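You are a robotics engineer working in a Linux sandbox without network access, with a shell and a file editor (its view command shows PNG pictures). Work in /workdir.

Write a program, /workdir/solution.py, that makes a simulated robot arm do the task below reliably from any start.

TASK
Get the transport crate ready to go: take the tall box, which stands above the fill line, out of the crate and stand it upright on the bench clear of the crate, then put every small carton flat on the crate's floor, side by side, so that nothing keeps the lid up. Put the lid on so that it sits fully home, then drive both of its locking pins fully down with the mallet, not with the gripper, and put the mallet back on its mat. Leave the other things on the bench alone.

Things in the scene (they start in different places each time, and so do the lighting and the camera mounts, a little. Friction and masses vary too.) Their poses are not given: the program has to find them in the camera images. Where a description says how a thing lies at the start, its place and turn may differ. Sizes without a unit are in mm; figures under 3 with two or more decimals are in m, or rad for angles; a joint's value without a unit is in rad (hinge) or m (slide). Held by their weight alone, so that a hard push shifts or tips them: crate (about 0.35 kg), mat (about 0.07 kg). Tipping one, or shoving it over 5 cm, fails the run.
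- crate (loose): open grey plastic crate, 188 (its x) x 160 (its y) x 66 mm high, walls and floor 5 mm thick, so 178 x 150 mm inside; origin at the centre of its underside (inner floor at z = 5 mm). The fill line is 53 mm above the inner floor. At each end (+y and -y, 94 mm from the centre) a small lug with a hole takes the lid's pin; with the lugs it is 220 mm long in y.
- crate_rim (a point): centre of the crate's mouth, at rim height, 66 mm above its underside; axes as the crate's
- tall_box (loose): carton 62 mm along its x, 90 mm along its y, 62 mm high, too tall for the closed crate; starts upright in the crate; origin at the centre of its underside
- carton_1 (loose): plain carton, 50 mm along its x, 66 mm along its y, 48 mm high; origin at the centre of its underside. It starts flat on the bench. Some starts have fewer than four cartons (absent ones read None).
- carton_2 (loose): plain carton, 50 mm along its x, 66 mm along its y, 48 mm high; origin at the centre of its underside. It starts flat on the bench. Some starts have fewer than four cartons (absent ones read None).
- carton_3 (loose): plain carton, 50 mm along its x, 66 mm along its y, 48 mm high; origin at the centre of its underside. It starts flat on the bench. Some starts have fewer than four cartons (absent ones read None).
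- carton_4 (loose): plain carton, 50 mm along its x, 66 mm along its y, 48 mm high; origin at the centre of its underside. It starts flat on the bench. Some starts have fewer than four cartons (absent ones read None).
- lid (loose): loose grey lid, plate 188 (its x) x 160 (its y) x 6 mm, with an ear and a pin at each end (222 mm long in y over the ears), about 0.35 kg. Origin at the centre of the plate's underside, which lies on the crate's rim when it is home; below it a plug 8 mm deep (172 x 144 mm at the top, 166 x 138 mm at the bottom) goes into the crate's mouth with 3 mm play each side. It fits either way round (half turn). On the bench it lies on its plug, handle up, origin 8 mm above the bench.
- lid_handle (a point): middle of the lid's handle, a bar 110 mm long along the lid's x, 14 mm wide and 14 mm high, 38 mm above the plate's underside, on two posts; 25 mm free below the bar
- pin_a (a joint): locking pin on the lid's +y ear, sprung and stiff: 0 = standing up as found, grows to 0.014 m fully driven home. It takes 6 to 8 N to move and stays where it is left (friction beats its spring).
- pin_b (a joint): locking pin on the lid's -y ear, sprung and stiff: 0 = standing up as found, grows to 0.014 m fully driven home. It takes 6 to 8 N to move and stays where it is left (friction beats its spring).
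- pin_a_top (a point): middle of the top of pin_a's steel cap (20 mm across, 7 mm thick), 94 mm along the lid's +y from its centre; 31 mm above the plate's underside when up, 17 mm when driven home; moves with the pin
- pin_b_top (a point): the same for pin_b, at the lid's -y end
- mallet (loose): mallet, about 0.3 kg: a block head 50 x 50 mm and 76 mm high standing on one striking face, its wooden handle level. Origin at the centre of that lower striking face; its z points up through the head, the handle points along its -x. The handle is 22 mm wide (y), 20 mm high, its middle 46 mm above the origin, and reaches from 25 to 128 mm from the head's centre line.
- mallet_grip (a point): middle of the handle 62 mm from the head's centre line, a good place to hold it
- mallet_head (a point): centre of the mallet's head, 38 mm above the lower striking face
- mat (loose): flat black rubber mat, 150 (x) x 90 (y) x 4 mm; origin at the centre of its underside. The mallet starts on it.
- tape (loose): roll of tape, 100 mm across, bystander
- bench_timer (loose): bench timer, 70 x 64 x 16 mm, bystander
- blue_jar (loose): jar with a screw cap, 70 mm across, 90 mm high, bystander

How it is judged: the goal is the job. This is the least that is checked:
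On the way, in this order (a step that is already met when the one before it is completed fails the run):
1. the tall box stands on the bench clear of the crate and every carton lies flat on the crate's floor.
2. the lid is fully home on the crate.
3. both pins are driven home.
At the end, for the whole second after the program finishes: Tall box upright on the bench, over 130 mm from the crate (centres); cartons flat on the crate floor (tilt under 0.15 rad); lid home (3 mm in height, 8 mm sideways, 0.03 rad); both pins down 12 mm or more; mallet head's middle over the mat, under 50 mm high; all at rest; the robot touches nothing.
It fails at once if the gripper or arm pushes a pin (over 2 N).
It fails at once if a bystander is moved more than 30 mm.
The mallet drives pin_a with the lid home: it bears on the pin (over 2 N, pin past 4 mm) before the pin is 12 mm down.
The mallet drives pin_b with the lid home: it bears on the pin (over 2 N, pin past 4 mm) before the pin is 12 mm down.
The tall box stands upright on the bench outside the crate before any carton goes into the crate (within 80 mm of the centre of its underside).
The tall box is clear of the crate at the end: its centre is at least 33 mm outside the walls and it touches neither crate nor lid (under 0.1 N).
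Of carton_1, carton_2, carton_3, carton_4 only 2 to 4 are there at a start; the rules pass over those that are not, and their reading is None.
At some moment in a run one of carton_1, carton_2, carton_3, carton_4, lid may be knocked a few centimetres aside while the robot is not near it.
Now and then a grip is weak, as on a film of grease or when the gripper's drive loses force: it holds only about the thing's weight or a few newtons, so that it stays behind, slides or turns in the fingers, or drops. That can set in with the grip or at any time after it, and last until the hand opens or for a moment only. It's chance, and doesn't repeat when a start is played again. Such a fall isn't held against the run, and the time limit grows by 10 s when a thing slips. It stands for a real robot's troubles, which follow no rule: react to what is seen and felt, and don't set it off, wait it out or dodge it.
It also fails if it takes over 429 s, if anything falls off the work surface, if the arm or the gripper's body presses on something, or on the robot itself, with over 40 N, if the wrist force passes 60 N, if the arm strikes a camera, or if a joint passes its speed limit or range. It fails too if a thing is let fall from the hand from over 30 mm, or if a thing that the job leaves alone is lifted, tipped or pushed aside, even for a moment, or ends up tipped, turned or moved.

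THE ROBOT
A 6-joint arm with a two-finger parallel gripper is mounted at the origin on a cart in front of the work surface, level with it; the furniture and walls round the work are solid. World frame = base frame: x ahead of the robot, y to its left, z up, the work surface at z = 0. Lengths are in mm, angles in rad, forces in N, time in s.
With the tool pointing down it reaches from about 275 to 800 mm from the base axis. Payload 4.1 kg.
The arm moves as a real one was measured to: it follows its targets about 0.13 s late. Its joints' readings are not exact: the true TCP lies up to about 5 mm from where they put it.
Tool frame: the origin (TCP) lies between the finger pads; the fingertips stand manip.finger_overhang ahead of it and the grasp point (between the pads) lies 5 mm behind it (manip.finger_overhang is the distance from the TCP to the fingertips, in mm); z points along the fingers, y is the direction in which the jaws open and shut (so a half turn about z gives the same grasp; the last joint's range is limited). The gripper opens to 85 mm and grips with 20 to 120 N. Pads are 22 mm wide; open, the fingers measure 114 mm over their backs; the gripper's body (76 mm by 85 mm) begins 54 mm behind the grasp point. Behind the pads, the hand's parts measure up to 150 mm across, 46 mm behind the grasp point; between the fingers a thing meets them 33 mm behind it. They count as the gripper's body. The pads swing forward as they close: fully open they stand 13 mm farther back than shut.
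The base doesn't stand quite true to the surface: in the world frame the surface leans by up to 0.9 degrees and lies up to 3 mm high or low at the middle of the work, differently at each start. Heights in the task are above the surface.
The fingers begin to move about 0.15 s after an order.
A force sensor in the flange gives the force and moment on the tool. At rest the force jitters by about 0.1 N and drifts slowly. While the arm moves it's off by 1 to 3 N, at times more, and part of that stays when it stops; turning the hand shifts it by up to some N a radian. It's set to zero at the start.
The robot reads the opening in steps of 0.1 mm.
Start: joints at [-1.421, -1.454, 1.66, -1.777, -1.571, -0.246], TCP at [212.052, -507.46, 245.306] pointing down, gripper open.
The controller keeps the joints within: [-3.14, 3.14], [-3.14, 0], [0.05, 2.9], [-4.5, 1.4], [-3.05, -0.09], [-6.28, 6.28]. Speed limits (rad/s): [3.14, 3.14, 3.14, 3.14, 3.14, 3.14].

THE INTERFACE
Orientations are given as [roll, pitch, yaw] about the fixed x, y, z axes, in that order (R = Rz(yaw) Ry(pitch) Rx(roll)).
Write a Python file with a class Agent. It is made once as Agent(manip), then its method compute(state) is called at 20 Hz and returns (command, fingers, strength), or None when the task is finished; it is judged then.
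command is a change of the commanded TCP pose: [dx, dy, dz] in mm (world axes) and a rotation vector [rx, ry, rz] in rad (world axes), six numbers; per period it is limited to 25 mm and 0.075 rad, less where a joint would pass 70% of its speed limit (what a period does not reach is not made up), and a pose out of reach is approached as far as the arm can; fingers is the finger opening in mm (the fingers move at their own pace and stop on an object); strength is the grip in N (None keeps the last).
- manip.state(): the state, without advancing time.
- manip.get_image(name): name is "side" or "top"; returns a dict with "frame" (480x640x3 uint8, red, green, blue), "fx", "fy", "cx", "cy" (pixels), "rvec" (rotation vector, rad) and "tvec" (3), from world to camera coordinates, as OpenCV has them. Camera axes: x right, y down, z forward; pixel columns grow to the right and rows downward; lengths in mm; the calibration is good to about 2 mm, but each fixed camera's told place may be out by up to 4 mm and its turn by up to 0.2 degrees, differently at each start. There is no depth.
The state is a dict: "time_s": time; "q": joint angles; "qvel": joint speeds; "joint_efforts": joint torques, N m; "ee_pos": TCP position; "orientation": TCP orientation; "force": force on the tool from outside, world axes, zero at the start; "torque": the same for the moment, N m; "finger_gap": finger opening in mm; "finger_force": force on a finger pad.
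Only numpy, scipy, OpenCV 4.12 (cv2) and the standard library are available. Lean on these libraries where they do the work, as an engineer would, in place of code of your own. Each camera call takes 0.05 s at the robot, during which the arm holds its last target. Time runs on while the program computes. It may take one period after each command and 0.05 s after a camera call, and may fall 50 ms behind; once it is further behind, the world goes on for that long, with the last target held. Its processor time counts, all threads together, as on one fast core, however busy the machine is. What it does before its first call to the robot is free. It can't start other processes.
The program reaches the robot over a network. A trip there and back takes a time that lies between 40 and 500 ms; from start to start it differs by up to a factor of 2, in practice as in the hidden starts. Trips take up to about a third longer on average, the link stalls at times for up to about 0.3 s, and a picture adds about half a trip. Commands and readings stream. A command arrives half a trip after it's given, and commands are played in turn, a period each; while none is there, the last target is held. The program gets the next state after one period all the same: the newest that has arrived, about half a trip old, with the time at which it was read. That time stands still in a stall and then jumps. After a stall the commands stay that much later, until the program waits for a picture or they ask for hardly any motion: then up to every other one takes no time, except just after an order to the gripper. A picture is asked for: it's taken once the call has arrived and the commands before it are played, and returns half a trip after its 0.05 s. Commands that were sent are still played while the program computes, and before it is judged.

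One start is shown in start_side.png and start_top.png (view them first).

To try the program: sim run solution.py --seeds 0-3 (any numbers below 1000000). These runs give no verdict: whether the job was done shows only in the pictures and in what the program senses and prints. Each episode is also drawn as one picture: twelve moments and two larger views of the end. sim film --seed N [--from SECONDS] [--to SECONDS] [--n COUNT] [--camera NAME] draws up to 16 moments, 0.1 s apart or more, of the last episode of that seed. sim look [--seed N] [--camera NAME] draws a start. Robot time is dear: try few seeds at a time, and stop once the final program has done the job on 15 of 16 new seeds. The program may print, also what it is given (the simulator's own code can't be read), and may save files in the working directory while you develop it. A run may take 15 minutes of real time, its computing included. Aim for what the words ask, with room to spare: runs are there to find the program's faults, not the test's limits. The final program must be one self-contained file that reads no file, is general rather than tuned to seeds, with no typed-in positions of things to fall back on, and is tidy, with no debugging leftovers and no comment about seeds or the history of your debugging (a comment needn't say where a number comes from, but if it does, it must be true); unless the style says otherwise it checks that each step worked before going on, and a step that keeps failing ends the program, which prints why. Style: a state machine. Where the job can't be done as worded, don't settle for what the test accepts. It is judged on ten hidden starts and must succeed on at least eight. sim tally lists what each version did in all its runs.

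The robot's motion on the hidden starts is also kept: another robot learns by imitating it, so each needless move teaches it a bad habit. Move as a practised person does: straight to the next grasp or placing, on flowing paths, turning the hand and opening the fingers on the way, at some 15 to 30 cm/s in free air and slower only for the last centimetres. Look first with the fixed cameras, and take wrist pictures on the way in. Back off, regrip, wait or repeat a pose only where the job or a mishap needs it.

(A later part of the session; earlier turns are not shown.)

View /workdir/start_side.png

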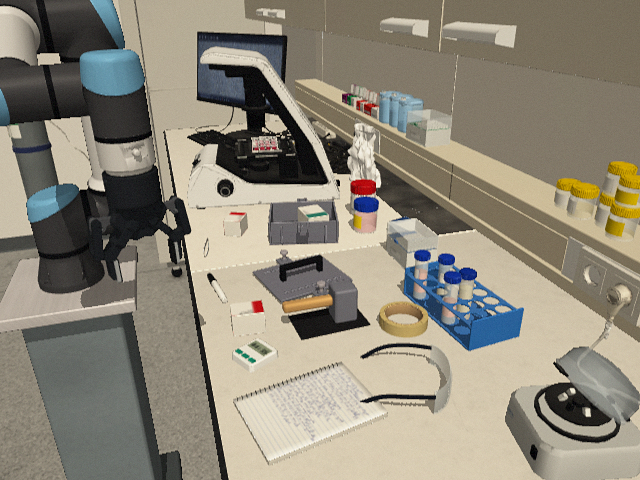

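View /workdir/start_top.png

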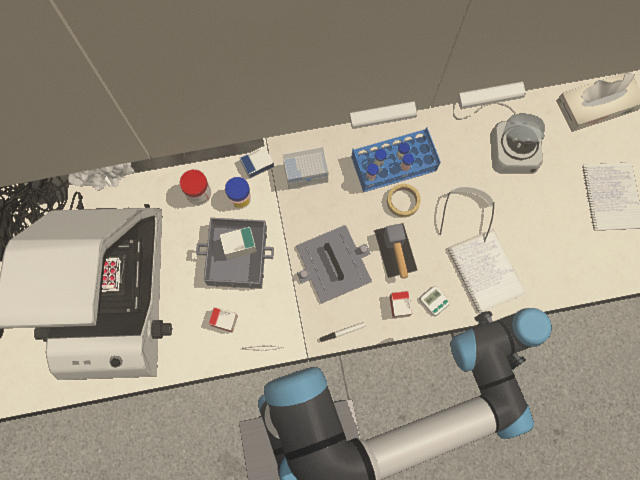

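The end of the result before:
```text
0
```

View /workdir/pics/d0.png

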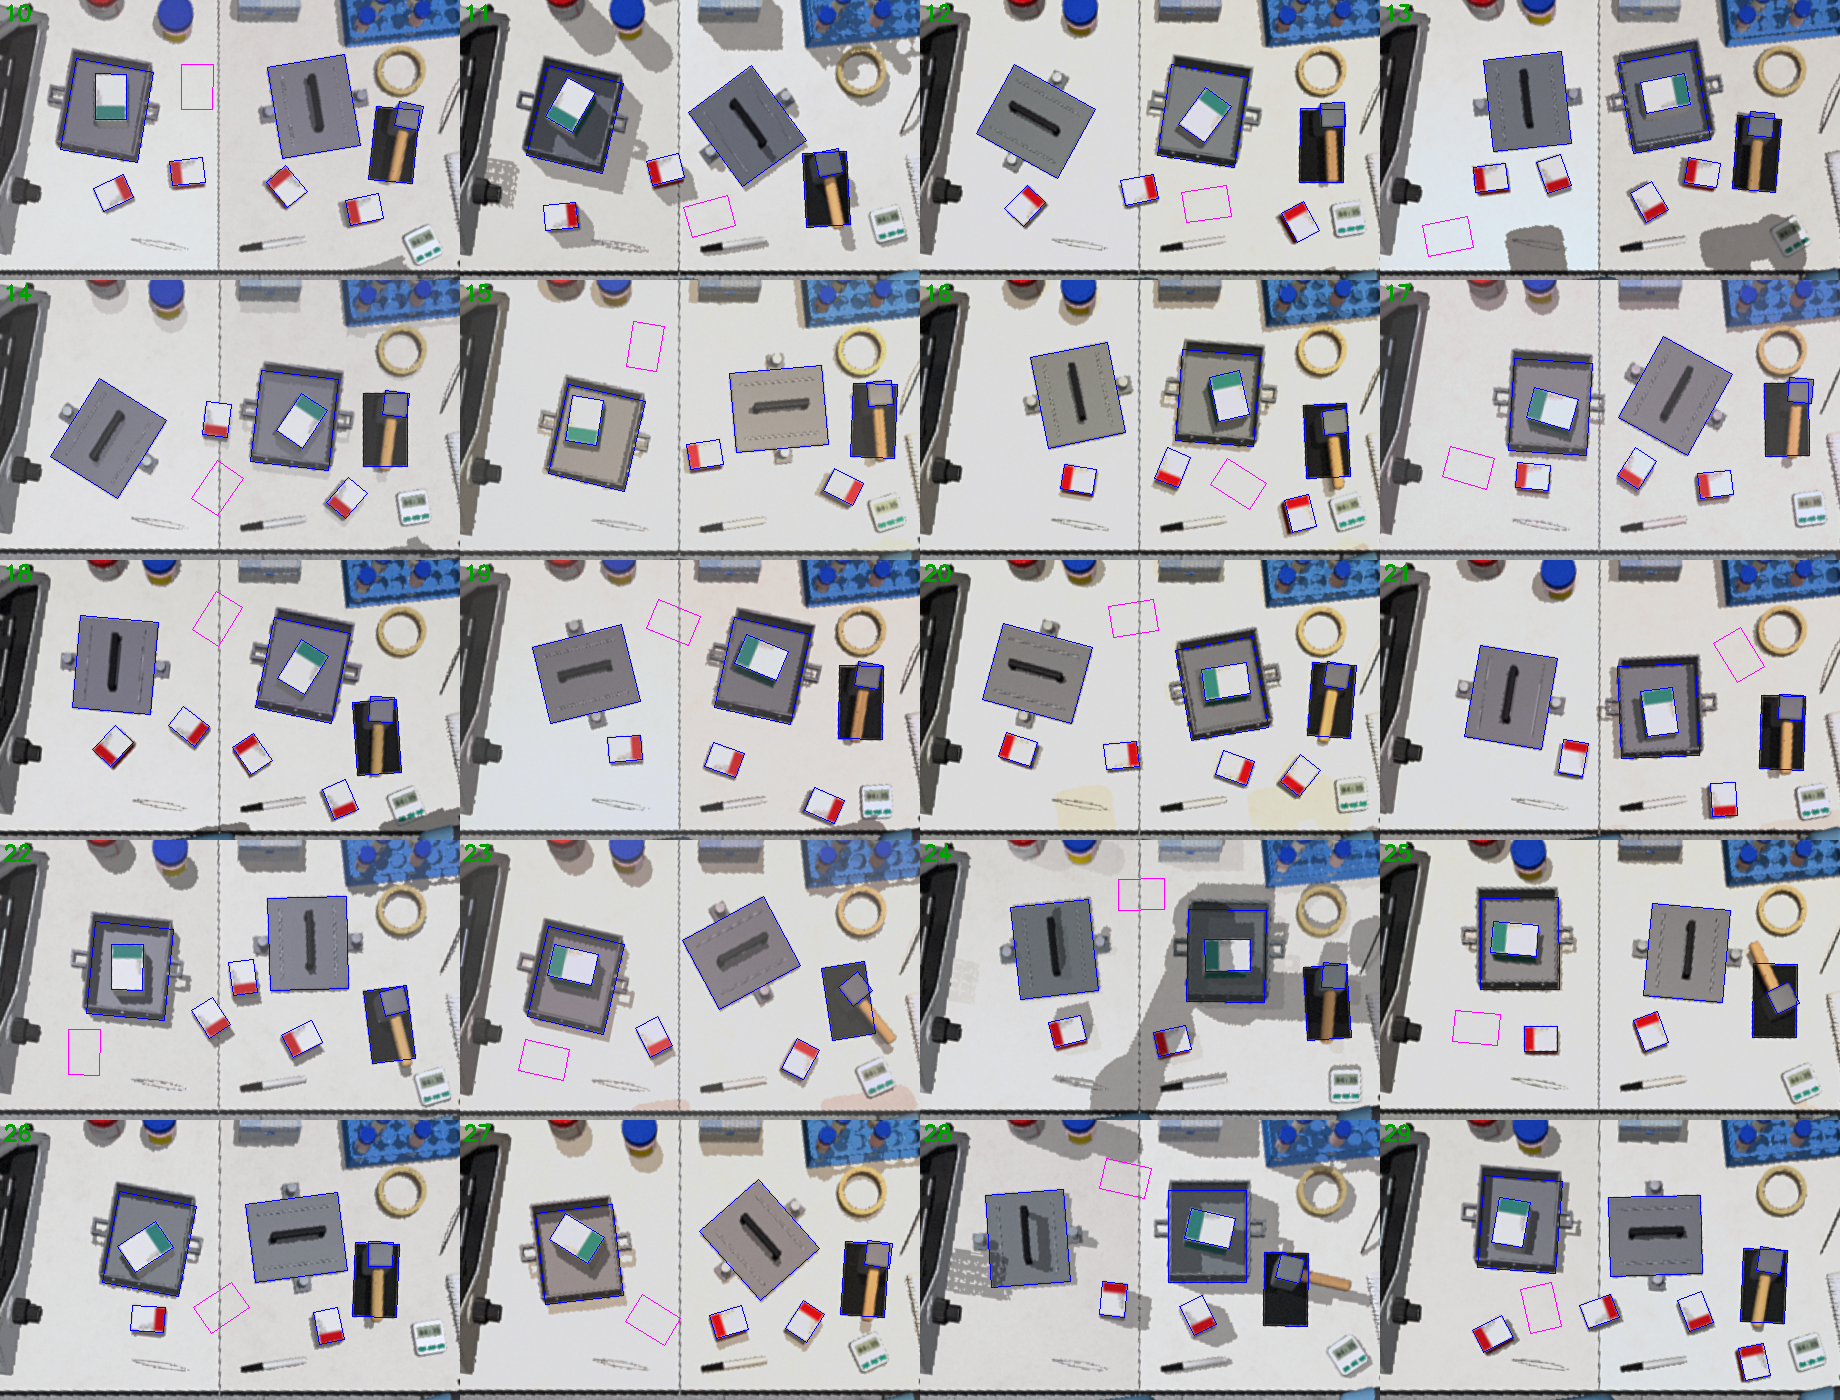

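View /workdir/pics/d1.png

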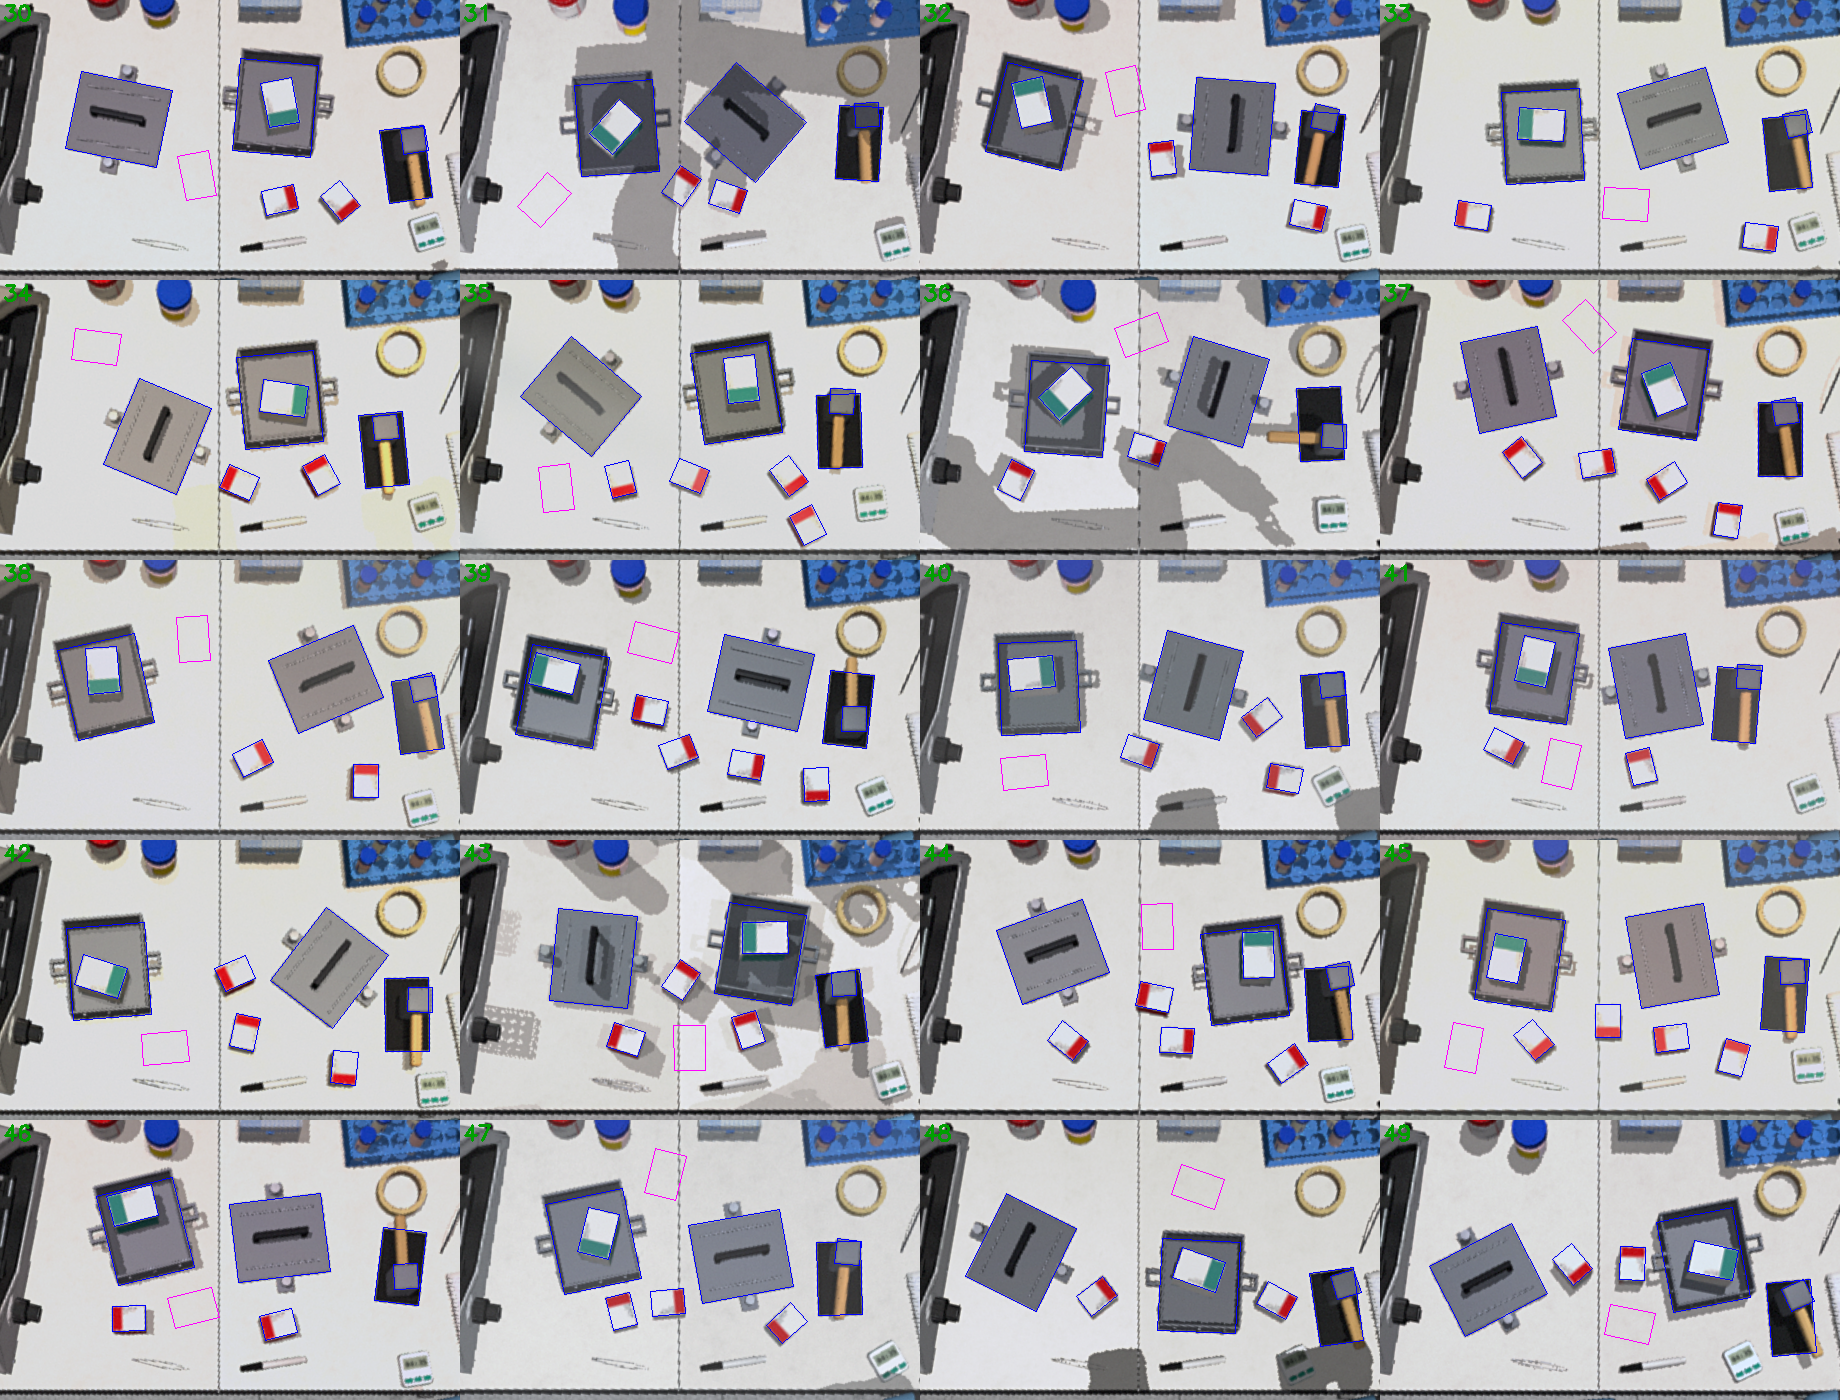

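```bash
cd /workdir; awk 'length>116{print FILENAME":"FNR": "length}' parts/*.py; sed -n 1,260p parts/c_scene.py
```

```bash
cd /workdir; cat parts/e_agent.py; sed -n '/^# Planning: how to hold/,/^def both_ways/p' parts/d_plan.py
```

```text
parts/c_scene.py:78: 118
parts/c_scene.py:80: 124
parts/c_scene.py:113: 121
parts/c_scene.py:153: 118
parts/c_scene.py:160: 118
parts/c_scene.py:162: 117
parts/c_scene.py:180: 122
parts/c_scene.py:231: 117
parts/c_scene.py:247: 122
parts/c_scene.py:296: 117
parts/c_scene.py:299: 123
parts/c_scene.py:347: 117
parts/c_scene.py:362: 120
parts/d_plan.py:238: 118
parts/d_plan.py:255: 120
parts/d_plan.py:282: 119
parts/d_plan.py:284: 123
parts/d_plan.py:341: 119
parts/e_agent.py:221: 121
parts/e_agent.py:319: 120
# ---------------------------------------------------------------------------
# The scene: where everything is
# ---------------------------------------------------------------------------

BULK_HEIGHT = 95  # assumed for large things that are no part of the job
GOOD_FIT, SURE_FIT, FAIR_FIT = 0.75, 0.65, 0.55
FAINT_FIT = 0.35  # what is left of a thing's edges in the arm's shadow
ENOUGH_EDGE = 18  # with less expected in a picture, a thing counts as hidden
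MOVED = 4         # a smaller change of pose is taken for measuring noise
SIDE_ON = 0.65    # greatest cosine to the line of sight of a direction in which a shift can be seen


class Mishap(Exception):
    """A step did not work; the message says what was noticed."""


class Scene:
    def __init__(self):
        self.calibration = Calibration()
        self.crate = self.box = self.lid = self.mat = self.mallet = None
        self.cartons = []
        self.mallet_on_mat = None  # the mallet's first pose, in the mat's frame
        self.backdrops = {}
        self.from_clutter = self.from_bulk = self.shade = None

    def things(self, without=None):
        everything = [self.crate, self.box, self.lid, self.mat, self.mallet, *self.cartons]
        return [thing for thing in everything if thing not in (None, without)]

    def placed(self, without=None):
        return [thing for thing in self.things(without) if not thing.lost]

    def recalibrate(self, views, update, *measurements):
        """Run a calibration update; the things stay where the top camera saw them."""
        things = self.things()
        pixels = [self.calibration.camera("top").project(thing.middle) for thing in things]
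        update(*measurements)
        for thing, pixel in zip(things, pixels):
            middle = self.calibration.camera("top").point_at(pixel, thing.middle[2])
            thing.pose = nudged(thing.pose, middle - thing.middle)
        for view in views:
            view.camera = self.calibration.camera(view.name)

    # The first look

    def discover(self, top, side):
        """Find everything in a pair of pictures, with no idea yet of where it is."""
        def found(shape, groups, reach, turn):
            """The thing at the first group of guesses that leads to a good fit, or else at the best."""
            best = Fit(None, 0.0, 0.0)
            for guesses in groups:
                best = best_fits([best, search(shape, guesses, [top], self.things(), reach, turn)], 1)[0]
                if best.score > GOOD_FIT:
                    break
            return Thing(shape, best.pose, best.evidence) if best.score > FAIR_FIT else None

        def required(shape, *where):
            thing = found(shape, *where)
            if thing is None:
                raise Mishap(f"the {shape.name} is not in the picture")
            return thing

        def any_way_round(places, height):
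            return [turns_of(pose_of(place + height * UP), 6, np.pi) for place in places[:5]]

        self.crate = self.box = self.lid = self.mat = self.mallet = None
        self.cartons = []
        bands = [band for band, length, width in top.patches(GREEN, 67) if 45 < length < 110 and width > 15]
        self.crate = required(CRATE, [turns_of(band, 6, np.pi) for band in bands], 70, 0.26)
        self.box = required(TALL_BOX, [[pose @ pose_of((0, -31, CRATE_FLOOR)) for pose in turns_of(band, 4)]
                                       for band in bands if self.is_over_crate(band[:3, 3])], 25, 0.3)
        self.lid = required(LID, any_way_round(top.grey_areas(0.8, 170, self.things()), LID_PLUG), 35, 0.26)
        self.mat = required(MAT, any_way_round(top.grey_areas(0.5, 115, self.things()), 0), 50, 0.26)
        on_mat = self.mat.pose @ pose_of(MAT_HEIGHT * UP)
        self.mallet = required(MALLET, [[pose @ pose_of((25, 0, 0)) for pose in turns_of(on_mat, 12)]], 50, 0.26)
        for view, offset, turns, reach in ((top, -23, 4, 20), (side, 0, 8, 50)):
            for band, length, width in view.patches(RED, 48):
                unexplained = all(carton.solid.distance(band[:3, 3] + 40 * UP) > reach / 2 for carton in self.cartons)
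                if 35 < length < 130 and width > 10 and unexplained:
                    carton = found(CARTON, [[pose @ pose_of((0, offset, 0)) for pose in turns_of(band, turns)]], reach, 0.4)
                    if carton and self.overlap(carton, carton.pose) < 2 * MOVED:
                        self.cartons.append(carton)
        if len(self.cartons) < 2:
            raise Mishap("fewer than two cartons are in the picture")
        self.find_surface(top, side)
        for thing in self.things():
            self.polish(thing, [top, side])
        self.mallet_on_mat = np.linalg.inv(self.mat.pose) @ self.mallet.pose
        self.map_clutter(top)
        self.backdrops = {view.name: self.backdrop_of(view) for view in (top, side)}

    def find_surface(self, top, side):
        """Calibrate the bench's height and lean on the things that both cameras see well."""
        sharp = (self.crate, self.box, self.lid, *self.cartons)
        points, pixels = [], []
        for thing in sharp:
            thing.pose = refine(thing.shape, thing.pose, [top], self.things(thing), reaches=((1.5,),)).pose
            for edges in visible_edges(thing.shape, thing.pose, [side], self.things(thing)):
                shift = picture_shift(side, *edges.in_picture(thing.pose), edges.taps, edges.weight, 5)
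                if shift is not None:
                    points.append(thing.middle)
                    pixels.append(side.camera.project(thing.middle) + shift)
        if len(points) < 3:
            raise Mishap("too few things show in the side picture to find the bench's height")
        self.recalibrate([top, side], self.calibration.sight_things, np.array(points), pixels)

    def polish(self, thing, views):
        """Settle in both views what one leaves open: which side of its band a box is, where a handle ends."""
        shape, others, guesses = thing.shape, self.things(thing), [thing.pose]
        if shape in BOXES:
            guesses.append(shape.twin(thing.pose))
        elif shape is MALLET:
            guesses.append(best_nearby(shape, thing.pose, views, others, steps(24, 1)[:, None] * thing.pose[:3, 0]).pose)
        fits = [refine(shape, pose, views, others, reaches=((2, 1.5, 1.5),)) for pose in guesses]
        thing.pose, _, thing.evidence = max(fits, key=lambda fit: fit.balance)

    def map_clutter(self, top):
        """Map what else is on the bench: all that is dark, coloured or finely marked."""
        tones = sample(top.tones, top.camera.project(area_grid(CELL)))
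        brightness = tones[..., 0]
        marks = (cv2.morphologyEx(brightness, cv2.MORPH_BLACKHAT, np.ones((5, 5))) > 0.1).astype(np.uint8)
        lines = cv2.HoughLinesP(marks, 1, np.pi / 360, 70, minLineLength=450 / CELL, maxLineGap=160 / CELL)
        for x0, y0, x1, y1 in () if lines is None else lines[:, 0]:
            if abs(x1 - x0) < 0.05 * abs(y1 - y0) and marks[:, x0 - 1:x0 + 2].any(1).mean() > 0.55:
                cv2.line(marks, (x0, y0), (x1, y1), 0, 3)  # a joint between two bench tops
        unexplained = ~top.covered_by(self.things())
        coloured = np.linalg.norm(tones[..., 1:], axis=2) > 0.2
        clutter = unexplained & ((marks > 0) | (brightness < 0.42) | coloured)
        self.shade = unexplained & (brightness < 0.8)
        covered = (clutter | self.shade).astype(np.float32)
        beyond_edge = covered.mean(1) > 0.8
        covered[beyond_edge] = 0
        bulk = cv2.dilate((cv2.blur(covered, (15, 15)) > 0.78).astype(np.uint8), np.ones((13, 13)))
        clutter[beyond_edge] = clutter[[0, -1]] = clutter[:, [0, -1]] = True
        self.from_clutter, self.from_bulk = distance_from(clutter), distance_from(bulk > 0)

    def backdrop_of(self, view):
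        backdrop = cv2.blur(view.rgb, (3, 3))
        for thing in self.things():
            outline = cv2.convexHull(np.rint(view.camera.project(thing.outline)).astype(np.int32))
            cv2.fillConvexPoly(backdrop, outline, WHITE)
            cv2.polylines(backdrop, [outline], True, WHITE, 7)
        return backdrop

    # Later looks

    def best_round(self, thing, views):
        """The best level fit within a knock's reach of a thing's place."""
        guesses = [nudged(thing.pose, 0, UP * yaw) for yaw in (0, -0.5, 0.5)]
        return search(thing.shape, guesses, views, self.placed(thing), 60, 0.25)

    def confirm(self, thing, side, tolerance=3 * MOVED):
        """Mark a thing as lost if the side view belies its pose; that view is too poor in depth to give a new one."""
        shape, others = thing.shape, self.placed(thing)
        here = refine(shape, thing.pose, [side], others, FIXED, ((1.5,),))
        if here.expected < ENOUGH_EDGE or thing.doubted:
            return
        near, away = [here], []
        if here.score < SURE_FIT:
            for fit in refine(shape, thing.pose, [side], others, reaches=((2, 1.5),)), self.best_round(thing, [side]):
                (away if shape.displacement(fit.pose, thing.pose) > tolerance else near).append(fit)
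        if any(fit.score > here.score + 0.15 and fit.evidence > max(here.evidence, ENOUGH_EDGE / 2) for fit in away):
            thing.lost = thing.doubted = True
        elif any(fit.score > FAINT_FIT for fit in near):
            thing.evidence = max(thing.evidence, 1)
        elif not self.is_over_crate(thing.middle):  # in there the hand's shadow can hide it
            thing.lost = thing.doubted = True

    def track(self, thing, top, side=None):
        """Measure a thing's pose at and round its place; it is marked as lost if it is plainly not there."""
        shape, others = thing.shape, self.placed(thing)
        if Edges(top, shape, thing.pose, others).weight.sum() < ENOUGH_EDGE:
            if side and not thing.lost:
                self.confirm(thing, side)
            return
        views = [top, side] if side else [top]
        fit = refine(shape, thing.pose, views, others, reaches=((2, 1.5),))
        if fit.score < GOOD_FIT:
            nearby = self.best_round(thing, views)
            if nearby.score > fit.score + 0.1 and nearby.evidence > fit.evidence and self.overlap(thing, nearby.pose) < 4:
                fit = nearby
        if shape.displacement(fit.pose, thing.pose) > MOVED / 2:
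            fit = refine(shape, fit.pose, views, others)
        if side:
            askew = refine(shape, fit.pose, views, others, FREE)
            if askew.score > fit.score + 0.1 and shape.displacement(askew.pose, fit.pose) > MOVED:
                fit = askew
        moved = shape.displacement(fit.pose, thing.pose)
        unsure = moved > 2 * MOVED or not thing.evidence
        thing.lost = fit.score < (GOOD_FIT if thing.lost else SURE_FIT if unsure else FAIR_FIT)
        if not thing.lost and fit.score > SURE_FIT and (fit.evidence > thing.evidence or moved > MOVED / 2):
            thing.pose, thing.evidence = fit.pose, fit.evidence

    def follow(self, top, side, held=None, always_both=False):
        """Measure all that is not held, what is newly placed in both views; returns whether anything has moved."""
        before = {thing: thing.pose for thing in self.placed(held)}
        packed = [carton for carton in self.cartons if carton is not held and self.is_packed(carton)]
        covered = self.is_over_crate(self.lid.middle)

        def measure(*things):
            for thing in things:
                if thing in before and not (covered and thing in packed):
                    self.track(thing, top, side if always_both or not thing.evidence else None)

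        def has_moved(thing):
            return thing in before and thing.shape.displacement(thing.pose, before[thing]) > MOVED

        measure(self.lid, self.crate)
        if has_moved(self.crate):
            for carton in packed:
                carton.pose = self.crate.pose @ np.linalg.inv(before[self.crate]) @ carton.pose
            measure(self.lid)
        measure(self.box, self.mat, self.mallet, *sorted(self.cartons, key=lambda carton: carton.evidence))
        return any(map(has_moved, before))

    def pose_in_hand(self, thing, tool, side):
        """The held thing's pose, which may have slid or turned between the pads; None if unclear."""
        shape, others = thing.shape, self.placed(thing)
        along, jaws, down, tcp = tool[:3].T
        pads = tcp - 5 * down
        sight = unit(tcp - side.camera.eye)
        directions = [down, along] if abs(along @ sight) < SIDE_ON else [down]
        slides = np.array([np.r_[direction, 0, 0, 0] for direction in directions]).T
        freedom = np.c_[slides, np.r_[np.cross(jaws, thing.pose[:3, 3] - pads), jaws]]

        def best_slide(guess):
            """A bar or a handle can slide lengthwise too; anything can sink to the fingertips."""
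            lengthwise = along if shape in BOXES else guess[:3, 0]
            reach = {MALLET: 64, LID: 16}.get(shape, 0) * (abs(lengthwise @ sight) < SIDE_ON)
            across = np.cross(lengthwise, jaws)
            sunk = np.arange(-12 if shape is MALLET else -4, 28, 2)[:, None] * across * np.copysign(1, across @ down)
            shifts = steps(reach, 4)[:, None, None] * lengthwise + sunk
            return best_nearby(shape, guess, [side], others, shifts.reshape(-1, 3))

        def best_at(pivots):
            rough = best_fits([best_slide(swung(thing.pose, pads, pivot * jaws)) for pivot in pivots], 3)
            return best_fits([refine(shape, fit.pose, [side], others, freedom) for fit in rough], 1)[0]

        fit = refine(shape, thing.pose, [side], others, slides, ((2, 1.5),))
        if fit.score < GOOD_FIT + 0.1:
            shifted = best_at([0])
            if shifted.score < (GOOD_FIT if shape is MALLET else FAIR_FIT):
                shifted = best_at(steps(2.1 if shape is MALLET else 0.6, 0.15))
            if shifted.score > fit.score + 0.12:
                fit = shifted
        if fit.score < FAINT_FIT and shape in BOXES:
            fit = best_fits([refine(shape, pose, [side], others, slides) for pose in shape.look_alikes(thing.pose)], 1)[0]
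        unmoved = np.linalg.norm(apply(fit.pose, shape.core) - thing.middle) < 2 * MOVED
        return fit.pose if fit.score > (FAINT_FIT if unmoved else FAIR_FIT - 0.05) else None

    def find_fallen(self, thing, top, side):
        """Search for a lost thing in any attitude, first where its colour shows, then all round."""
        shape, others = thing.shape, self.placed(thing)
        if shape.cue is None:
            spotted = top.grey_areas(0.8, shape.size[:2].mean(), others)
        else:
            spotted = [patch[:3, 3] for view in (top, side) for patch, length, _ in view.patches(shape.cue, 35)
                       if 12 < length < 200]
        seeds = [place for place in sorted(spotted, key=lambda place: np.linalg.norm(place - thing.middle))
                 if all(other.solid.distance(place + 35 * UP) > 12 for other in others if other.shape is shape)]
```

```text
# ---------------------------------------------------------------------------
# The state machine
# ---------------------------------------------------------------------------

GRIP = {TALL_BOX: 25, CARTON: 20, LID: 30, MALLET: 65}
BUMP_FORCE = 22
PIN_TOUCH_FORCE = 3.5
PIN_STOP_FORCE = 11   # more than a moving pin can bear
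PIN_OVERTRAVEL = 2.0  # taken up by the give in the grip
SLIDE_ROOM = 14       # extra headroom for a load, which may slide down to the fingertips
SAG = 2.5             # a smaller one in the hand is taken for measuring noise
SLIGHT_TURN = 0.08    # in the hand, made good on the way down
MOST_MISHAPS = 6      # in a row
MOST_GRASPS = 9       # of one thing


class State(Enum):
    DISCOVER = auto()   # find everything
    CHOOSE = auto()     # decide which thing to move next, and how
    APPROACH = auto()   # bring the hand to it, and see on the way that it is still there
    GRASP = auto()      # close the fingers, and meanwhile look over all the rest
    CARRY = auto()      # bring it over its goal and see how it sits in the hand
    SET_DOWN = auto()
    DRIVE_PIN = auto()
    LET_GO = auto()     # open the fingers after a grasp that is not to be carried through
    SURVEY = auto()     # after a mishap: move the arm out of the way and find things again
    WITHDRAW = auto()   # lift the hand away and check the result
    DONE = auto()


# Where a mishap leads, if not straight to SURVEY.
AFTER_MISHAP = {State.DISCOVER: State.DISCOVER, State.GRASP: State.LET_GO}


class Agent:
    """A state is a method that returns the next state; one that moves yields a tool pose each period."""

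    def __init__(self, manip):
        self.manip = manip
        self.scene = Scene()
        self.reading = None
        self.tool = self.command = self.q = None  # as last commanded: on the bench, for the robot, as joints
        self.fingers, self.strength = FULL_OPENING, None
        self.job, self.holding, self.approach_view = None, False, None
        self.pins_left = [PIN_Y, -PIN_Y]
        self.mishaps, self.grasps = 0, Counter()
        self.machine = self.run()

    def compute(self, state):
        self.reading = state
        if self.command is None:
            self.adopt_reading()
        tool = next(self.machine, None)
        if tool is None:
            return None
        self.tool, self.q = tool, joints_for(self.command, self.q)
        previous, self.command = self.command, self.scene.calibration.to_command(tool, self.q)
        change = np.r_[(self.command - previous)[:3, 3], turn_between(previous, self.command)]
        return change, self.fingers, self.strength

    def run(self):
        state = State.DISCOVER
        while state is not State.DONE:
            try:
                result = getattr(self, state.name.lower())()
                state = result if isinstance(result, State) else (yield from result)
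            except Mishap as mishap:
                self.mishaps += 1
                if self.mishaps >= MOST_MISHAPS:
                    self.report(f"giving up in {state.name}: {mishap}")
                    return
                self.report(f"{state.name}: {mishap}")
                state = AFTER_MISHAP.get(state, State.SURVEY)
        self.report("the crate is packed, closed and locked, and the mallet is on its mat")

    def report(self, message):
        print(f"{self.reading['time_s']:.1f} s, {message}")

    # Sensing

    def measured_tool(self):
        return self.scene.calibration.frames(np.array(self.reading["q"]))[-1]

    def adopt_reading(self):
        self.q = np.array(self.reading["q"])
        self.command, self.tool = link_frames(self.q)[-1], self.measured_tool()

    def look(self, *names):
        """Take pictures with the arm at rest; each also improves the calibration."""
        scene, calibration = self.scene, self.scene.calibration
        images = {name: self.manip.get_image(name) for name in names}
        self.reading = self.manip.state()
        at_rest = np.abs(self.reading["qvel"]).max() < 0.02
        if at_rest and np.linalg.norm(self.reading["ee_pos"] - self.command[:3, 3]) > 3:
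            self.adopt_reading()
        q, reach = np.array(self.reading["q"]), 3 if scene.backdrops else 7
        arm = arm_solid(calibration.frames(q), self.reading["finger_gap"])
        for name, image in images.items():
            calibration.tell(name, image)
        views = [View(name, image["frame"], calibration.camera(name), arm, scene.backdrops.get(name))
                 for name, image in images.items()]
        for view in views:
            scene.recalibrate(views, calibration.sight_caps, view, q, reach)
        self.tool = calibration.frames(self.q)[-1] @ np.linalg.inv(link_frames(self.q)[-1]) @ self.command
        if self.holding:
            self.job.thing.pose = self.tool @ np.linalg.inv(self.job.grasp)
        return views

    def require_all_found(self):
        for thing in self.scene.things():
            if thing.lost:
                raise Mishap(f"the {thing.shape.name} is not where it was")

    def confirm_places(self, things, side):
        for thing in things:
            self.scene.confirm(thing, side, tolerance=1.5 * MOVED)
        self.require_all_found()

    def neighbours(self):
        """The loose things close to the hand; those in the crate only if it is about to go in there."""
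        scene, place = self.scene, self.tool[:3, 3]
        into_crate = scene.is_over_crate(place) and self.job.thing.shape is not LID
        return [thing for thing in (scene.box, scene.lid, *scene.cartons)
                if thing is not self.job.thing and (into_crate or not scene.is_over_crate(thing.middle))
                and np.linalg.norm((thing.outline - place)[:, :2], axis=1).min() < 90]

    def has_dropped(self):
        return self.holding and self.reading["finger_gap"] < self.job.width - 5

    def note_drop(self):
        """Mark the thing as lost below where it left the fingers; returns the mishap."""
        job, shape = self.job, self.job.thing.shape
        pose = self.measured_tool() @ np.linalg.inv(job.grasp)
        floor = self.scene.floor_under(shape, apply(pose, shape.core))
        job.thing.pose = shape.resting(levelled(pose, shape.nearest_rest(pose)), floor)
        job.thing.evidence, job.thing.lost, self.holding = 0, True, False
        return Mishap(f"the {shape.name} slipped out of the fingers")

    def shifted_in_hand(self, side):
        """See how the thing sits in the fingers and bring the grasp up to date; returns whether it has shifted."""
        job, thing = self.job, self.job.thing
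        if self.has_dropped():
            raise self.note_drop()
        pose = self.scene.pose_in_hand(thing, self.tool, side)
        if pose is None:
            if job.seen_in_survey:
                return False
            raise Mishap(f"the {thing.shape.name} does not show in the hand")
        change = apply(pose, thing.shape.outline) - thing.outline
        shifted = change[:, 2].min() < -SAG or np.abs(change).max() > 2 * SAG
        if shifted:
            self.report(f"the {thing.shape.name} has shifted in the fingers")
            job.shifts_in_hand += 1
        thing.pose = pose if shifted else nudged(thing.pose, change.mean(0) * (1, 1, 0))
        job.grasp = np.linalg.inv(thing.pose) @ self.tool
        return shifted

    # Moving

    def wait(self, seconds):
        for _ in range(round(seconds / PERIOD)):
            yield self.tool

    def surroundings(self, opening):
        """The heights to stay above, and the points of the hand and its load in the tool frame."""
        if not self.holding:
            gaps = np.linspace(min(self.fingers, opening or self.fingers), max(self.fingers, opening), 3)
            between = Solid.of(((-11, 11), (-gaps[0] / 2, gaps[0] / 2), (0, fingertip_reach(gaps[0])), UNKNOWN))
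            return self.scene.height_map(None), Solid.union([between, *map(hand_solid, gaps)]).edge_points(12)[0]
        job = self.job
        load = apply(np.linalg.inv(job.grasp), job.thing.shape.outline)
        if job.thing.shape is MALLET:  # its head can swing down
            points = [apply(pose_of(rotvec=(0, swing, 0)), load) for swing in (-1.2, 0, 1.2)]
        else:
            points = [load + (0, 0, SLIDE_ROOM)]
        return self.scene.height_map(job.thing), np.concatenate(points + [hand_solid(job.width).edge_points(12)[0]])

    def above(self, tool, opening=0, at_least=0):
        """The pose over a tool pose from which the last stretch down begins."""
        heights, body = self.surroundings(opening)
        return nudged(tool, max(at_least, free_height(heights, tool, body) + 2 - tool[2, 3]) * UP)

    def move(self, goal, opening=0, until=lambda: False):
        """Go to a tool pose, setting the fingers once they are clear; False if `until` cut it short."""
        heights, body = self.surroundings(opening)
        clear, force = free_height(heights, self.tool, body), max(0, self.reading["force"][2])
        for pose in arch(self.tool, goal, heights, body):
            if opening and pose[2, 3] >= clear - 0.1:
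                self.fingers = opening
            shift, turn = (pose - self.tool)[:3, 3], turn_between(self.tool, pose)
            yield pose
            if self.reading["force"][2] > force + BUMP_FORCE:
                raise Mishap("the hand met something")
            if until():
                return False
            if self.has_dropped():
                mishap = self.note_drop()
                shift[2] = max(shift[2], 0)
                for share in (0.8, 0.6, 0.4, 0.2):
                    yield nudged(self.tool, share * shift, share * turn)
                raise mishap
        self.fingers = opening or self.fingers
        return True

    def pause_and_look(self, *names):
        yield from self.wait(0.1)
        return self.look(*names)

    # What is left to do

    def due(self):
        """The things of which one is to be moved next."""
        scene = self.scene
        loose = [carton for carton in scene.cartons if not scene.is_packed(carton)]
        if not scene.box_is_out():
            return [scene.box]
        if loose:
            fallen_in = [carton for carton in loose if scene.is_over_crate(carton.middle)]
            if fallen_in or next_slot(scene, loose[0]) is not None:
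                return fallen_in or loose
            return [carton for carton in scene.cartons if carton not in loose and is_out_of_line(scene, carton)] or loose
        if not scene.lid_is_home():
            return [scene.lid]
        return [scene.mallet] if self.pins_left or not scene.mallet_is_on_mat() else []

    def use_of_load(self):
        """The next state with a thing in the hand."""
        job = self.job
        striking = (job.thing.shape is MALLET and self.pins_left and self.scene.lid_is_home()
                    and job.regrasps_left() == 0 and job.shifts_in_hand < 2)
        return State.DRIVE_PIN if striking else State.CARRY

    # States

    def discover(self):
        self.scene.discover(*self.look("top", "side"))
        self.mishaps = 0
        return State.CHOOSE

    def choose(self):
        things = self.due()
        if not things:
            return State.WITHDRAW
        job, best = None, -np.inf
        for thing in things:
            plan, merit = plan_job(self.scene, thing, self.tool, self.q)
            merit += 20 * self.scene.is_perched(thing) - 1e-4 * np.linalg.norm(thing.middle - self.tool[:3, 3])
            if merit > best:
                job, best = plan, merit
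        if job is None:
            things[0].lost = True
            raise Mishap(f"there is no room to grasp the {things[0].shape.name} or to put it down")
        if self.grasps[job.thing] >= MOST_GRASPS:
            self.mishaps = MOST_MISHAPS
            raise Mishap(f"the {job.thing.shape.name} does not end up in its place")
        self.job = job
        return State.APPROACH

    def approach(self):
        job = self.job
        self.approach_view = None
        if job.thing.shape is not MALLET:  # by then nothing loose is left near it
            yield from self.move(self.above(job.thing.pose @ job.grasp, job.opening), job.opening)
            self.approach_view, = yield from self.pause_and_look("side")
            self.confirm_places([job.thing] + self.neighbours(), self.approach_view)
        yield from self.move(job.thing.pose @ job.grasp, job.opening)
        return State.GRASP

    def grasp(self):
        job, scene = self.job, self.scene
        self.grasps[job.thing] += 1
        self.fingers, self.strength = 0, GRIP[job.thing.shape]
        top, = yield from self.pause_and_look("top")
        for _ in range(30):
            if self.reading["finger_force"] > self.strength / 2 or self.reading["finger_gap"] < job.width - 4:
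                break
            yield self.tool
        if abs(self.reading["finger_gap"] - job.width) > 4:
            job.thing.lost = True
            raise Mishap(f"the fingers did not close on the {job.thing.shape.name}")
        if self.reading["finger_force"] <= self.strength / 2:
            raise Mishap(f"the grip on the {job.thing.shape.name} is weak")
        self.holding = True
        moved = scene.follow(top, self.approach_view, job.thing)
        self.require_all_found()
        if job.thing not in self.due():
            raise Mishap("something that was done has come undone")
        if job.thing.shape is LID and not all(carton.evidence for carton in scene.cartons):
            raise Mishap("a packed carton is hidden from both cameras")
        if moved or job.thing.shape is CARTON:
            self.replan_goal()
        shift = way_out(scene, job.thing)
        for share in np.diff(ease(np.linalg.norm(shift), SPEED, ACCELERATION / 2)) if shift.any() else ():
            yield nudged(self.tool, share * (shift + 3 * UP))
        return self.use_of_load()

    def replan_goal(self):
        goal = plan_goal(self.scene, self.job, self.q)
        self.job.goal = self.job.goal if goal is None else goal

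    def carry(self):
        job = self.job
        yield from self.move(self.above(job.goal @ job.grasp))
        view, = yield from self.pause_and_look("side")
        before = job.thing.pose
        turned = self.shifted_in_hand(view) and angle_between(before, job.thing.pose) > SLIGHT_TURN
        self.confirm_places(self.neighbours(), view)
        if turned and job.shifts_in_hand < 3:
            self.replan_goal()
            return State.CARRY
        return State.SET_DOWN

    def set_down(self):
        job, shape = self.job, self.job.thing.shape
        floor = np.r_[apply(job.goal, shape.core)[:2], apply(job.goal, shape.outline)[:, 2].min()]
        grip_force = self.reading["finger_force"]
        attitude = job.goal if angle_between(job.goal, job.thing.pose) < SLIGHT_TURN else job.thing.pose
        pose = shape.resting(attitude, floor + LET_GO_HEIGHT * UP)
        if not (yield from self.move(pose @ job.grasp, until=lambda: self.reading["finger_force"] < 0.75 * grip_force)):
            yield from self.wait(0.4)
            self.shifted_in_hand(*self.look("side"))
            return State.SET_DOWN
        self.holding = False
        tight = room_for_hand(self.tool, job.width + 16, self.scene.things(job.thing)) < 4
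        self.fingers = job.width + (6 if tight else 16)
        job.thing.pose, job.thing.evidence, job.thing.doubted = job.goal, 0, False
        yield from self.wait(0.25)
        self.mishaps = 0
        return State.CHOOSE

    def drive_pin(self):
        job, scene = self.job, self.scene
        self.pins_left.sort(key=lambda y: np.linalg.norm(apply(scene.lid.pose, (0, y, 0)) - self.tool[:3, 3]))
        job.thing.pose = self.tool @ np.linalg.inv(job.grasp)
        pins = apply(scene.lid.pose, [(0, y, PIN_TOP) for y in self.pins_left])
        on_pin = plan_strike(scene, job, pins, self.q) @ job.grasp
        yield from self.move(self.above(on_pin))
        view, = yield from self.pause_and_look("side")
        scene.confirm(scene.lid, view)
        self.require_all_found()
        if self.shifted_in_hand(view):
            self.replan_goal()
            return self.use_of_load()
        if not (yield from self.press(on_pin)):
            job.shifts_in_hand += 1
            raise Mishap("the pin did not come to its stop")
        self.pins_left.pop(0)
        self.mishaps = 0
        return self.use_of_load()

    def press(self, on_pin):
        """Sink onto a pin, push it through its stroke and creep on until its stop is felt."""
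        unloaded, start = self.reading["force"][2], self.tool
        touch = expected = start[2, 3] - on_pin[2, 3]
        depth, speed, touching = 0.0, 0.0, False
        while (to_stop := touch + PIN_STROKE + PIN_OVERTRAVEL - depth) > -4:
            slowing = np.sqrt(20 ** 2 + ACCELERATION * max(0, expected - 6 - depth) / 2)
            speed = min(speed + ACCELERATION * PERIOD / 2, slowing, max(1.5, 6 * to_stop))
            depth += speed * PERIOD
            yield nudged(start, -depth * UP)
            if self.has_dropped():
                raise self.note_drop()
            load, reached = self.reading["force"][2] - unloaded, start[2, 3] - self.measured_tool()[2, 3]
            if load > PIN_STOP_FORCE:
                return reached - min(touch, expected) > PIN_STROKE - 3
            if self.reading["finger_force"] < self.strength / 2:
                break
            if load < PIN_TOUCH_FORCE / 2:
                touch, touching = expected, False
            elif load > PIN_TOUCH_FORCE and not touching and reached < expected + PIN_STROKE / 2:
                touch, touching = reached - 1, True
        return False

    def let_go(self):
        self.holding, self.fingers = False, self.job.opening
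        yield from self.wait(0.6)
        return State.SURVEY

    def survey(self):
        scene = self.scene
        lost = [thing for thing in scene.things() if thing.lost]
        wanted = lost or [scene.crate] + [self.job.thing] * (not self.holding)
        retry = self.mishaps > 1  # then from a new place, and with the whole job in view
        aside = vantage(scene, scene.things() if retry else wanted, self.tool, self.q, 150 * retry)
        yield from self.move(self.above(aside))
        top, side = yield from self.pause_and_look("top", "side")
        if self.holding:
            self.shifted_in_hand(side)
            self.job.seen_in_survey = True
        scene.follow(top, side, self.job.thing if self.holding else None, always_both=True)
        for thing in lost:
            scene.track(thing, top, side)
        for thing in lost:
            if thing.lost:
                scene.find_fallen(thing, top, side)
        if any(thing.lost for thing in scene.things()):
            return State.SURVEY
        if not self.holding:
            return State.CHOOSE if self.due() else State.DONE
        self.replan_goal()
        return self.use_of_load()

    def withdraw(self):
        yield from self.move(self.above(self.tool, at_least=60))
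        self.scene.follow(*(yield from self.pause_and_look("top", "side")))
        self.require_all_found()
        return State.CHOOSE if self.due() else State.DONE
# Planning: how to hold a thing and where to put it
# ---------------------------------------------------------------------------

LET_GO_HEIGHT = 3.5  # the arm is too stiff to feel its way down, so things are let go just above their place
WRIST_ROOM = 110     # kept between the wrist's axis and large bystanders
BEVEL = 1.5          # the fingers' backs are bevelled at the tip, and need less room than the pads
MOST_LEAN = 0.9      # of the hand, when a toppled thing is stood up
SLIGHT_LEAN = 0.3    # of the hand, at a thing's final place


@dataclass
class Job:
    """Moving one thing: how to hold it and where it goes."""
    thing: Thing
    grasp: np.ndarray  # the tool's pose in the thing's frame
    width: float
    opening: float
    goal: np.ndarray = None
    shifts_in_hand: int = 0
    seen_in_survey: bool = False

    def lean(self, up):
        """The hand's angle from the vertical when the given direction of the thing points up."""
        return np.arccos(np.clip(-self.grasp[:3, 2] @ up, -1, 1))

    def possible_rests(self):
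        """The ways in which the thing can be set down as it is held, the nearest to upright first."""
        rests = self.thing.shape.rests
        return sorted((up for up in rests if self.lean(up) < MOST_LEAN), key=lambda up: (rests[up], self.lean(up)))

    def regrasps_left(self):
        """How many more grasps it takes, after this one, to bring the thing to its final place."""
        shape = self.thing.shape
        if self.lean(UP) < SLIGHT_LEAN and (shape is not CARTON or abs(self.grasp[0, 1]) > 0.9):
            return 0
        return 1 + min((shape.rests[up] for up in self.possible_rests()), default=len(shape.rests))


def room_for_hand(tool, gap, things):
    """The least distance from the hand to the things and the bench."""
    hand = hand_solid(gap).at(tool)
    room = hand.corners()[..., 2].min()
    near = [thing for thing in things if np.linalg.norm(thing.outline - tool[:3, 3], axis=1).min() < 180]
    if near:
        fingers = hand.only(slice(4)).edge_points(8)[0]
        room = min(room, hand.distance(np.concatenate([thing.outline for thing in near])).min(),
                   Solid.union([thing.solid for thing in near]).distance(fingers).min())
    return room


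def arm_fits(scene, tool, q, without):
    """Whether the arm reaches a tool pose, and with a leaning hand has room for its wrist."""
    q = joints_for(tool, q)
    frames = link_frames(q)
    wrist = frames[4, :3, 3]
    if (np.linalg.norm(frames[-1, :3, 3] - tool[:3, 3]) > 2 or np.hypot(*wrist[:2]) < REACH[0] - 10
            or (q < JOINT_LIMITS[:, 0] + 0.15).any() or (q > JOINT_LIMITS[:, 1] - 0.15).any()):
        return False
    if -tool[2, 2] > np.cos(SLIGHT_LEAN):
        return True
    points = arm_solid(frames, 0).only([1, 2, 3, -1]).edge_points(30)[0]
    return ((points[:, 2] > scene.height_map(without, 4)[cells_of(points)] + 5).all()
            and scene.from_bulk[cells_of(wrist)] > WRIST_ROOM / 2)


def grasp_options(shape):
    """Every way of holding a thing: the tool's pose in its frame, the width gripped, and a dislike."""
    def pinch(point, jaws, approach, width, depth):
        pose = pose_of(point + approach * (depth - fingertip_reach(width)))
        pose[:3, :3] = np.stack([np.cross(jaws, approach), jaws, approach], 1)
        return pose, width

    def round_about(jaws):
        first = -UP if jaws[2] == 0 else np.array([1.0, 0, 0])
        return [np.cos(a) * first + np.sin(a) * np.cross(jaws, first) for a in np.arange(16) * np.pi / 8]

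    x, y, z = np.eye(3)
    if shape is LID:
        yield *pinch(LID_BAR * z, y, -z, 14, 19), 0
    elif shape is MALLET:
        for (jaws, width), outwards in product(((y, 22), (z, 20)), (0, 22, 44)):
            for approach in round_about(jaws):
                yield *pinch(MALLET_GRIP - outwards * x, jaws, approach, width, 15), outwards / 40
    else:
        for jaws, width in zip((x, y, z), shape.size.round()):
            for approach, aside in product(round_about(jaws), (0, -6, 6, -12, 12)) if width < FULL_OPENING else ():
                point = shape.core + aside * np.cross(jaws, approach)
                yield *pinch(point, jaws, approach, width, 20 - shape.size[2] / 2), abs(aside) / 25


def jobs_for(thing, pose):
    """The ways of grasping a thing at a pose with their costs, cheapest first: few regrasps, an upright hand."""
    options = []
    for grasp, width, dislike in grasp_options(thing.shape):
        job = Job(thing, grasp, width, width)
        lean = job.lean(pose[2, :3])
        if lean < MOST_LEAN:
            next_lean = job.lean(job.possible_rests()[0]) if job.possible_rests() else MOST_LEAN
            options.append((5 * job.regrasps_left() + 2 * max(lean, next_lean) + dislike, job))
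    return sorted(options, key=lambda option: option[0])


def plan_job(scene, thing, tool, q):
    """The best way to move a thing on, and its merit: a cheap grasp with room for error."""
    others, best, best_merit = scene.things(thing), None, -np.inf
    for cost, job in jobs_for(thing, thing.pose):
        if 2 - cost <= best_merit:
            break
        turns = [turn_between(tool, thing.pose @ grasp) for grasp in (job.grasp, job.grasp @ HALF_TURN)]
        if np.argmin([np.linalg.norm(turn) + 3 * max(0, abs(q[5] - turn[2]) - 3) for turn in turns]):
            job.grasp = job.grasp @ HALF_TURN
        room = -np.inf
        for spare in (15, 11, 8, 6, 5, 4, 3, 2):
            if room < spare and job.width + 2 * spare <= FULL_OPENING:
                outside = room_for_hand(thing.pose @ job.grasp, job.width + 2 * spare, others) + BEVEL
                if min(spare, outside) > room:
                    room, job.opening = min(spare, outside), job.width + 2 * spare
        merit = min(room / 3, 2) - cost
        palm = hand_solid(job.width).only(slice(4, None)).at(job.grasp)
        if (room > 1 and merit > best_merit and palm.distance(thing.shape.outline).min() > 0
                and arm_fits(scene, thing.pose @ job.grasp, q, thing)):
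            job.goal = plan_goal(scene, job, q)
            if job.goal is not None:
                best, best_merit = job, merit
    return best, best_merit


def plan_goal(scene, job, q):
    """Where the thing goes as it is held: its final place, or else the bench, as upright as can be."""
    thing, shape = job.thing, job.thing.shape

    def candidates():
        if shape is LID:
            yield from both_ways(scene.crate.pose @ pose_of(CRATE_RIM * UP), thing.pose)
        if shape is CARTON and job.regrasps_left() == 0:
            slot = next_slot(scene, thing)
            yield from () if slot is None else both_ways(slot, thing.pose)
        if shape is MALLET and job.lean(UP) < MOST_LEAN:
            first = scene.mat.pose @ scene.mallet_on_mat
            yield from (nudged(first, 0, UP * turn) for turn in sorted(steps(np.pi, np.pi / 4), key=abs))
        for up in job.possible_rests() if shape is not LID else ():
            yield from free_spots(scene, job, levelled(thing.pose, up))

    def hand_fits(tool, gap, room):
        return room_for_hand(tool, gap, scene.things(thing)) > room and arm_fits(scene, tool, q, thing)

    def leads_on(goal):
        """Whether from there one of the best few grasps can bring the thing nearer to upright."""
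        left = shape.rests[shape.nearest_rest(goal)]
        return left == 0 or any(then.regrasps_left() <= left and hand_fits(goal @ then.grasp, then.width + 12, 4)
                                for _, then in jobs_for(thing, goal)[:4])

    return next((goal for goal in candidates()
                 if hand_fits(nudged(goal @ job.grasp, LET_GO_HEIGHT * UP), job.width, 1.5) and leads_on(goal)), None)


def both_ways(goal, pose):
```

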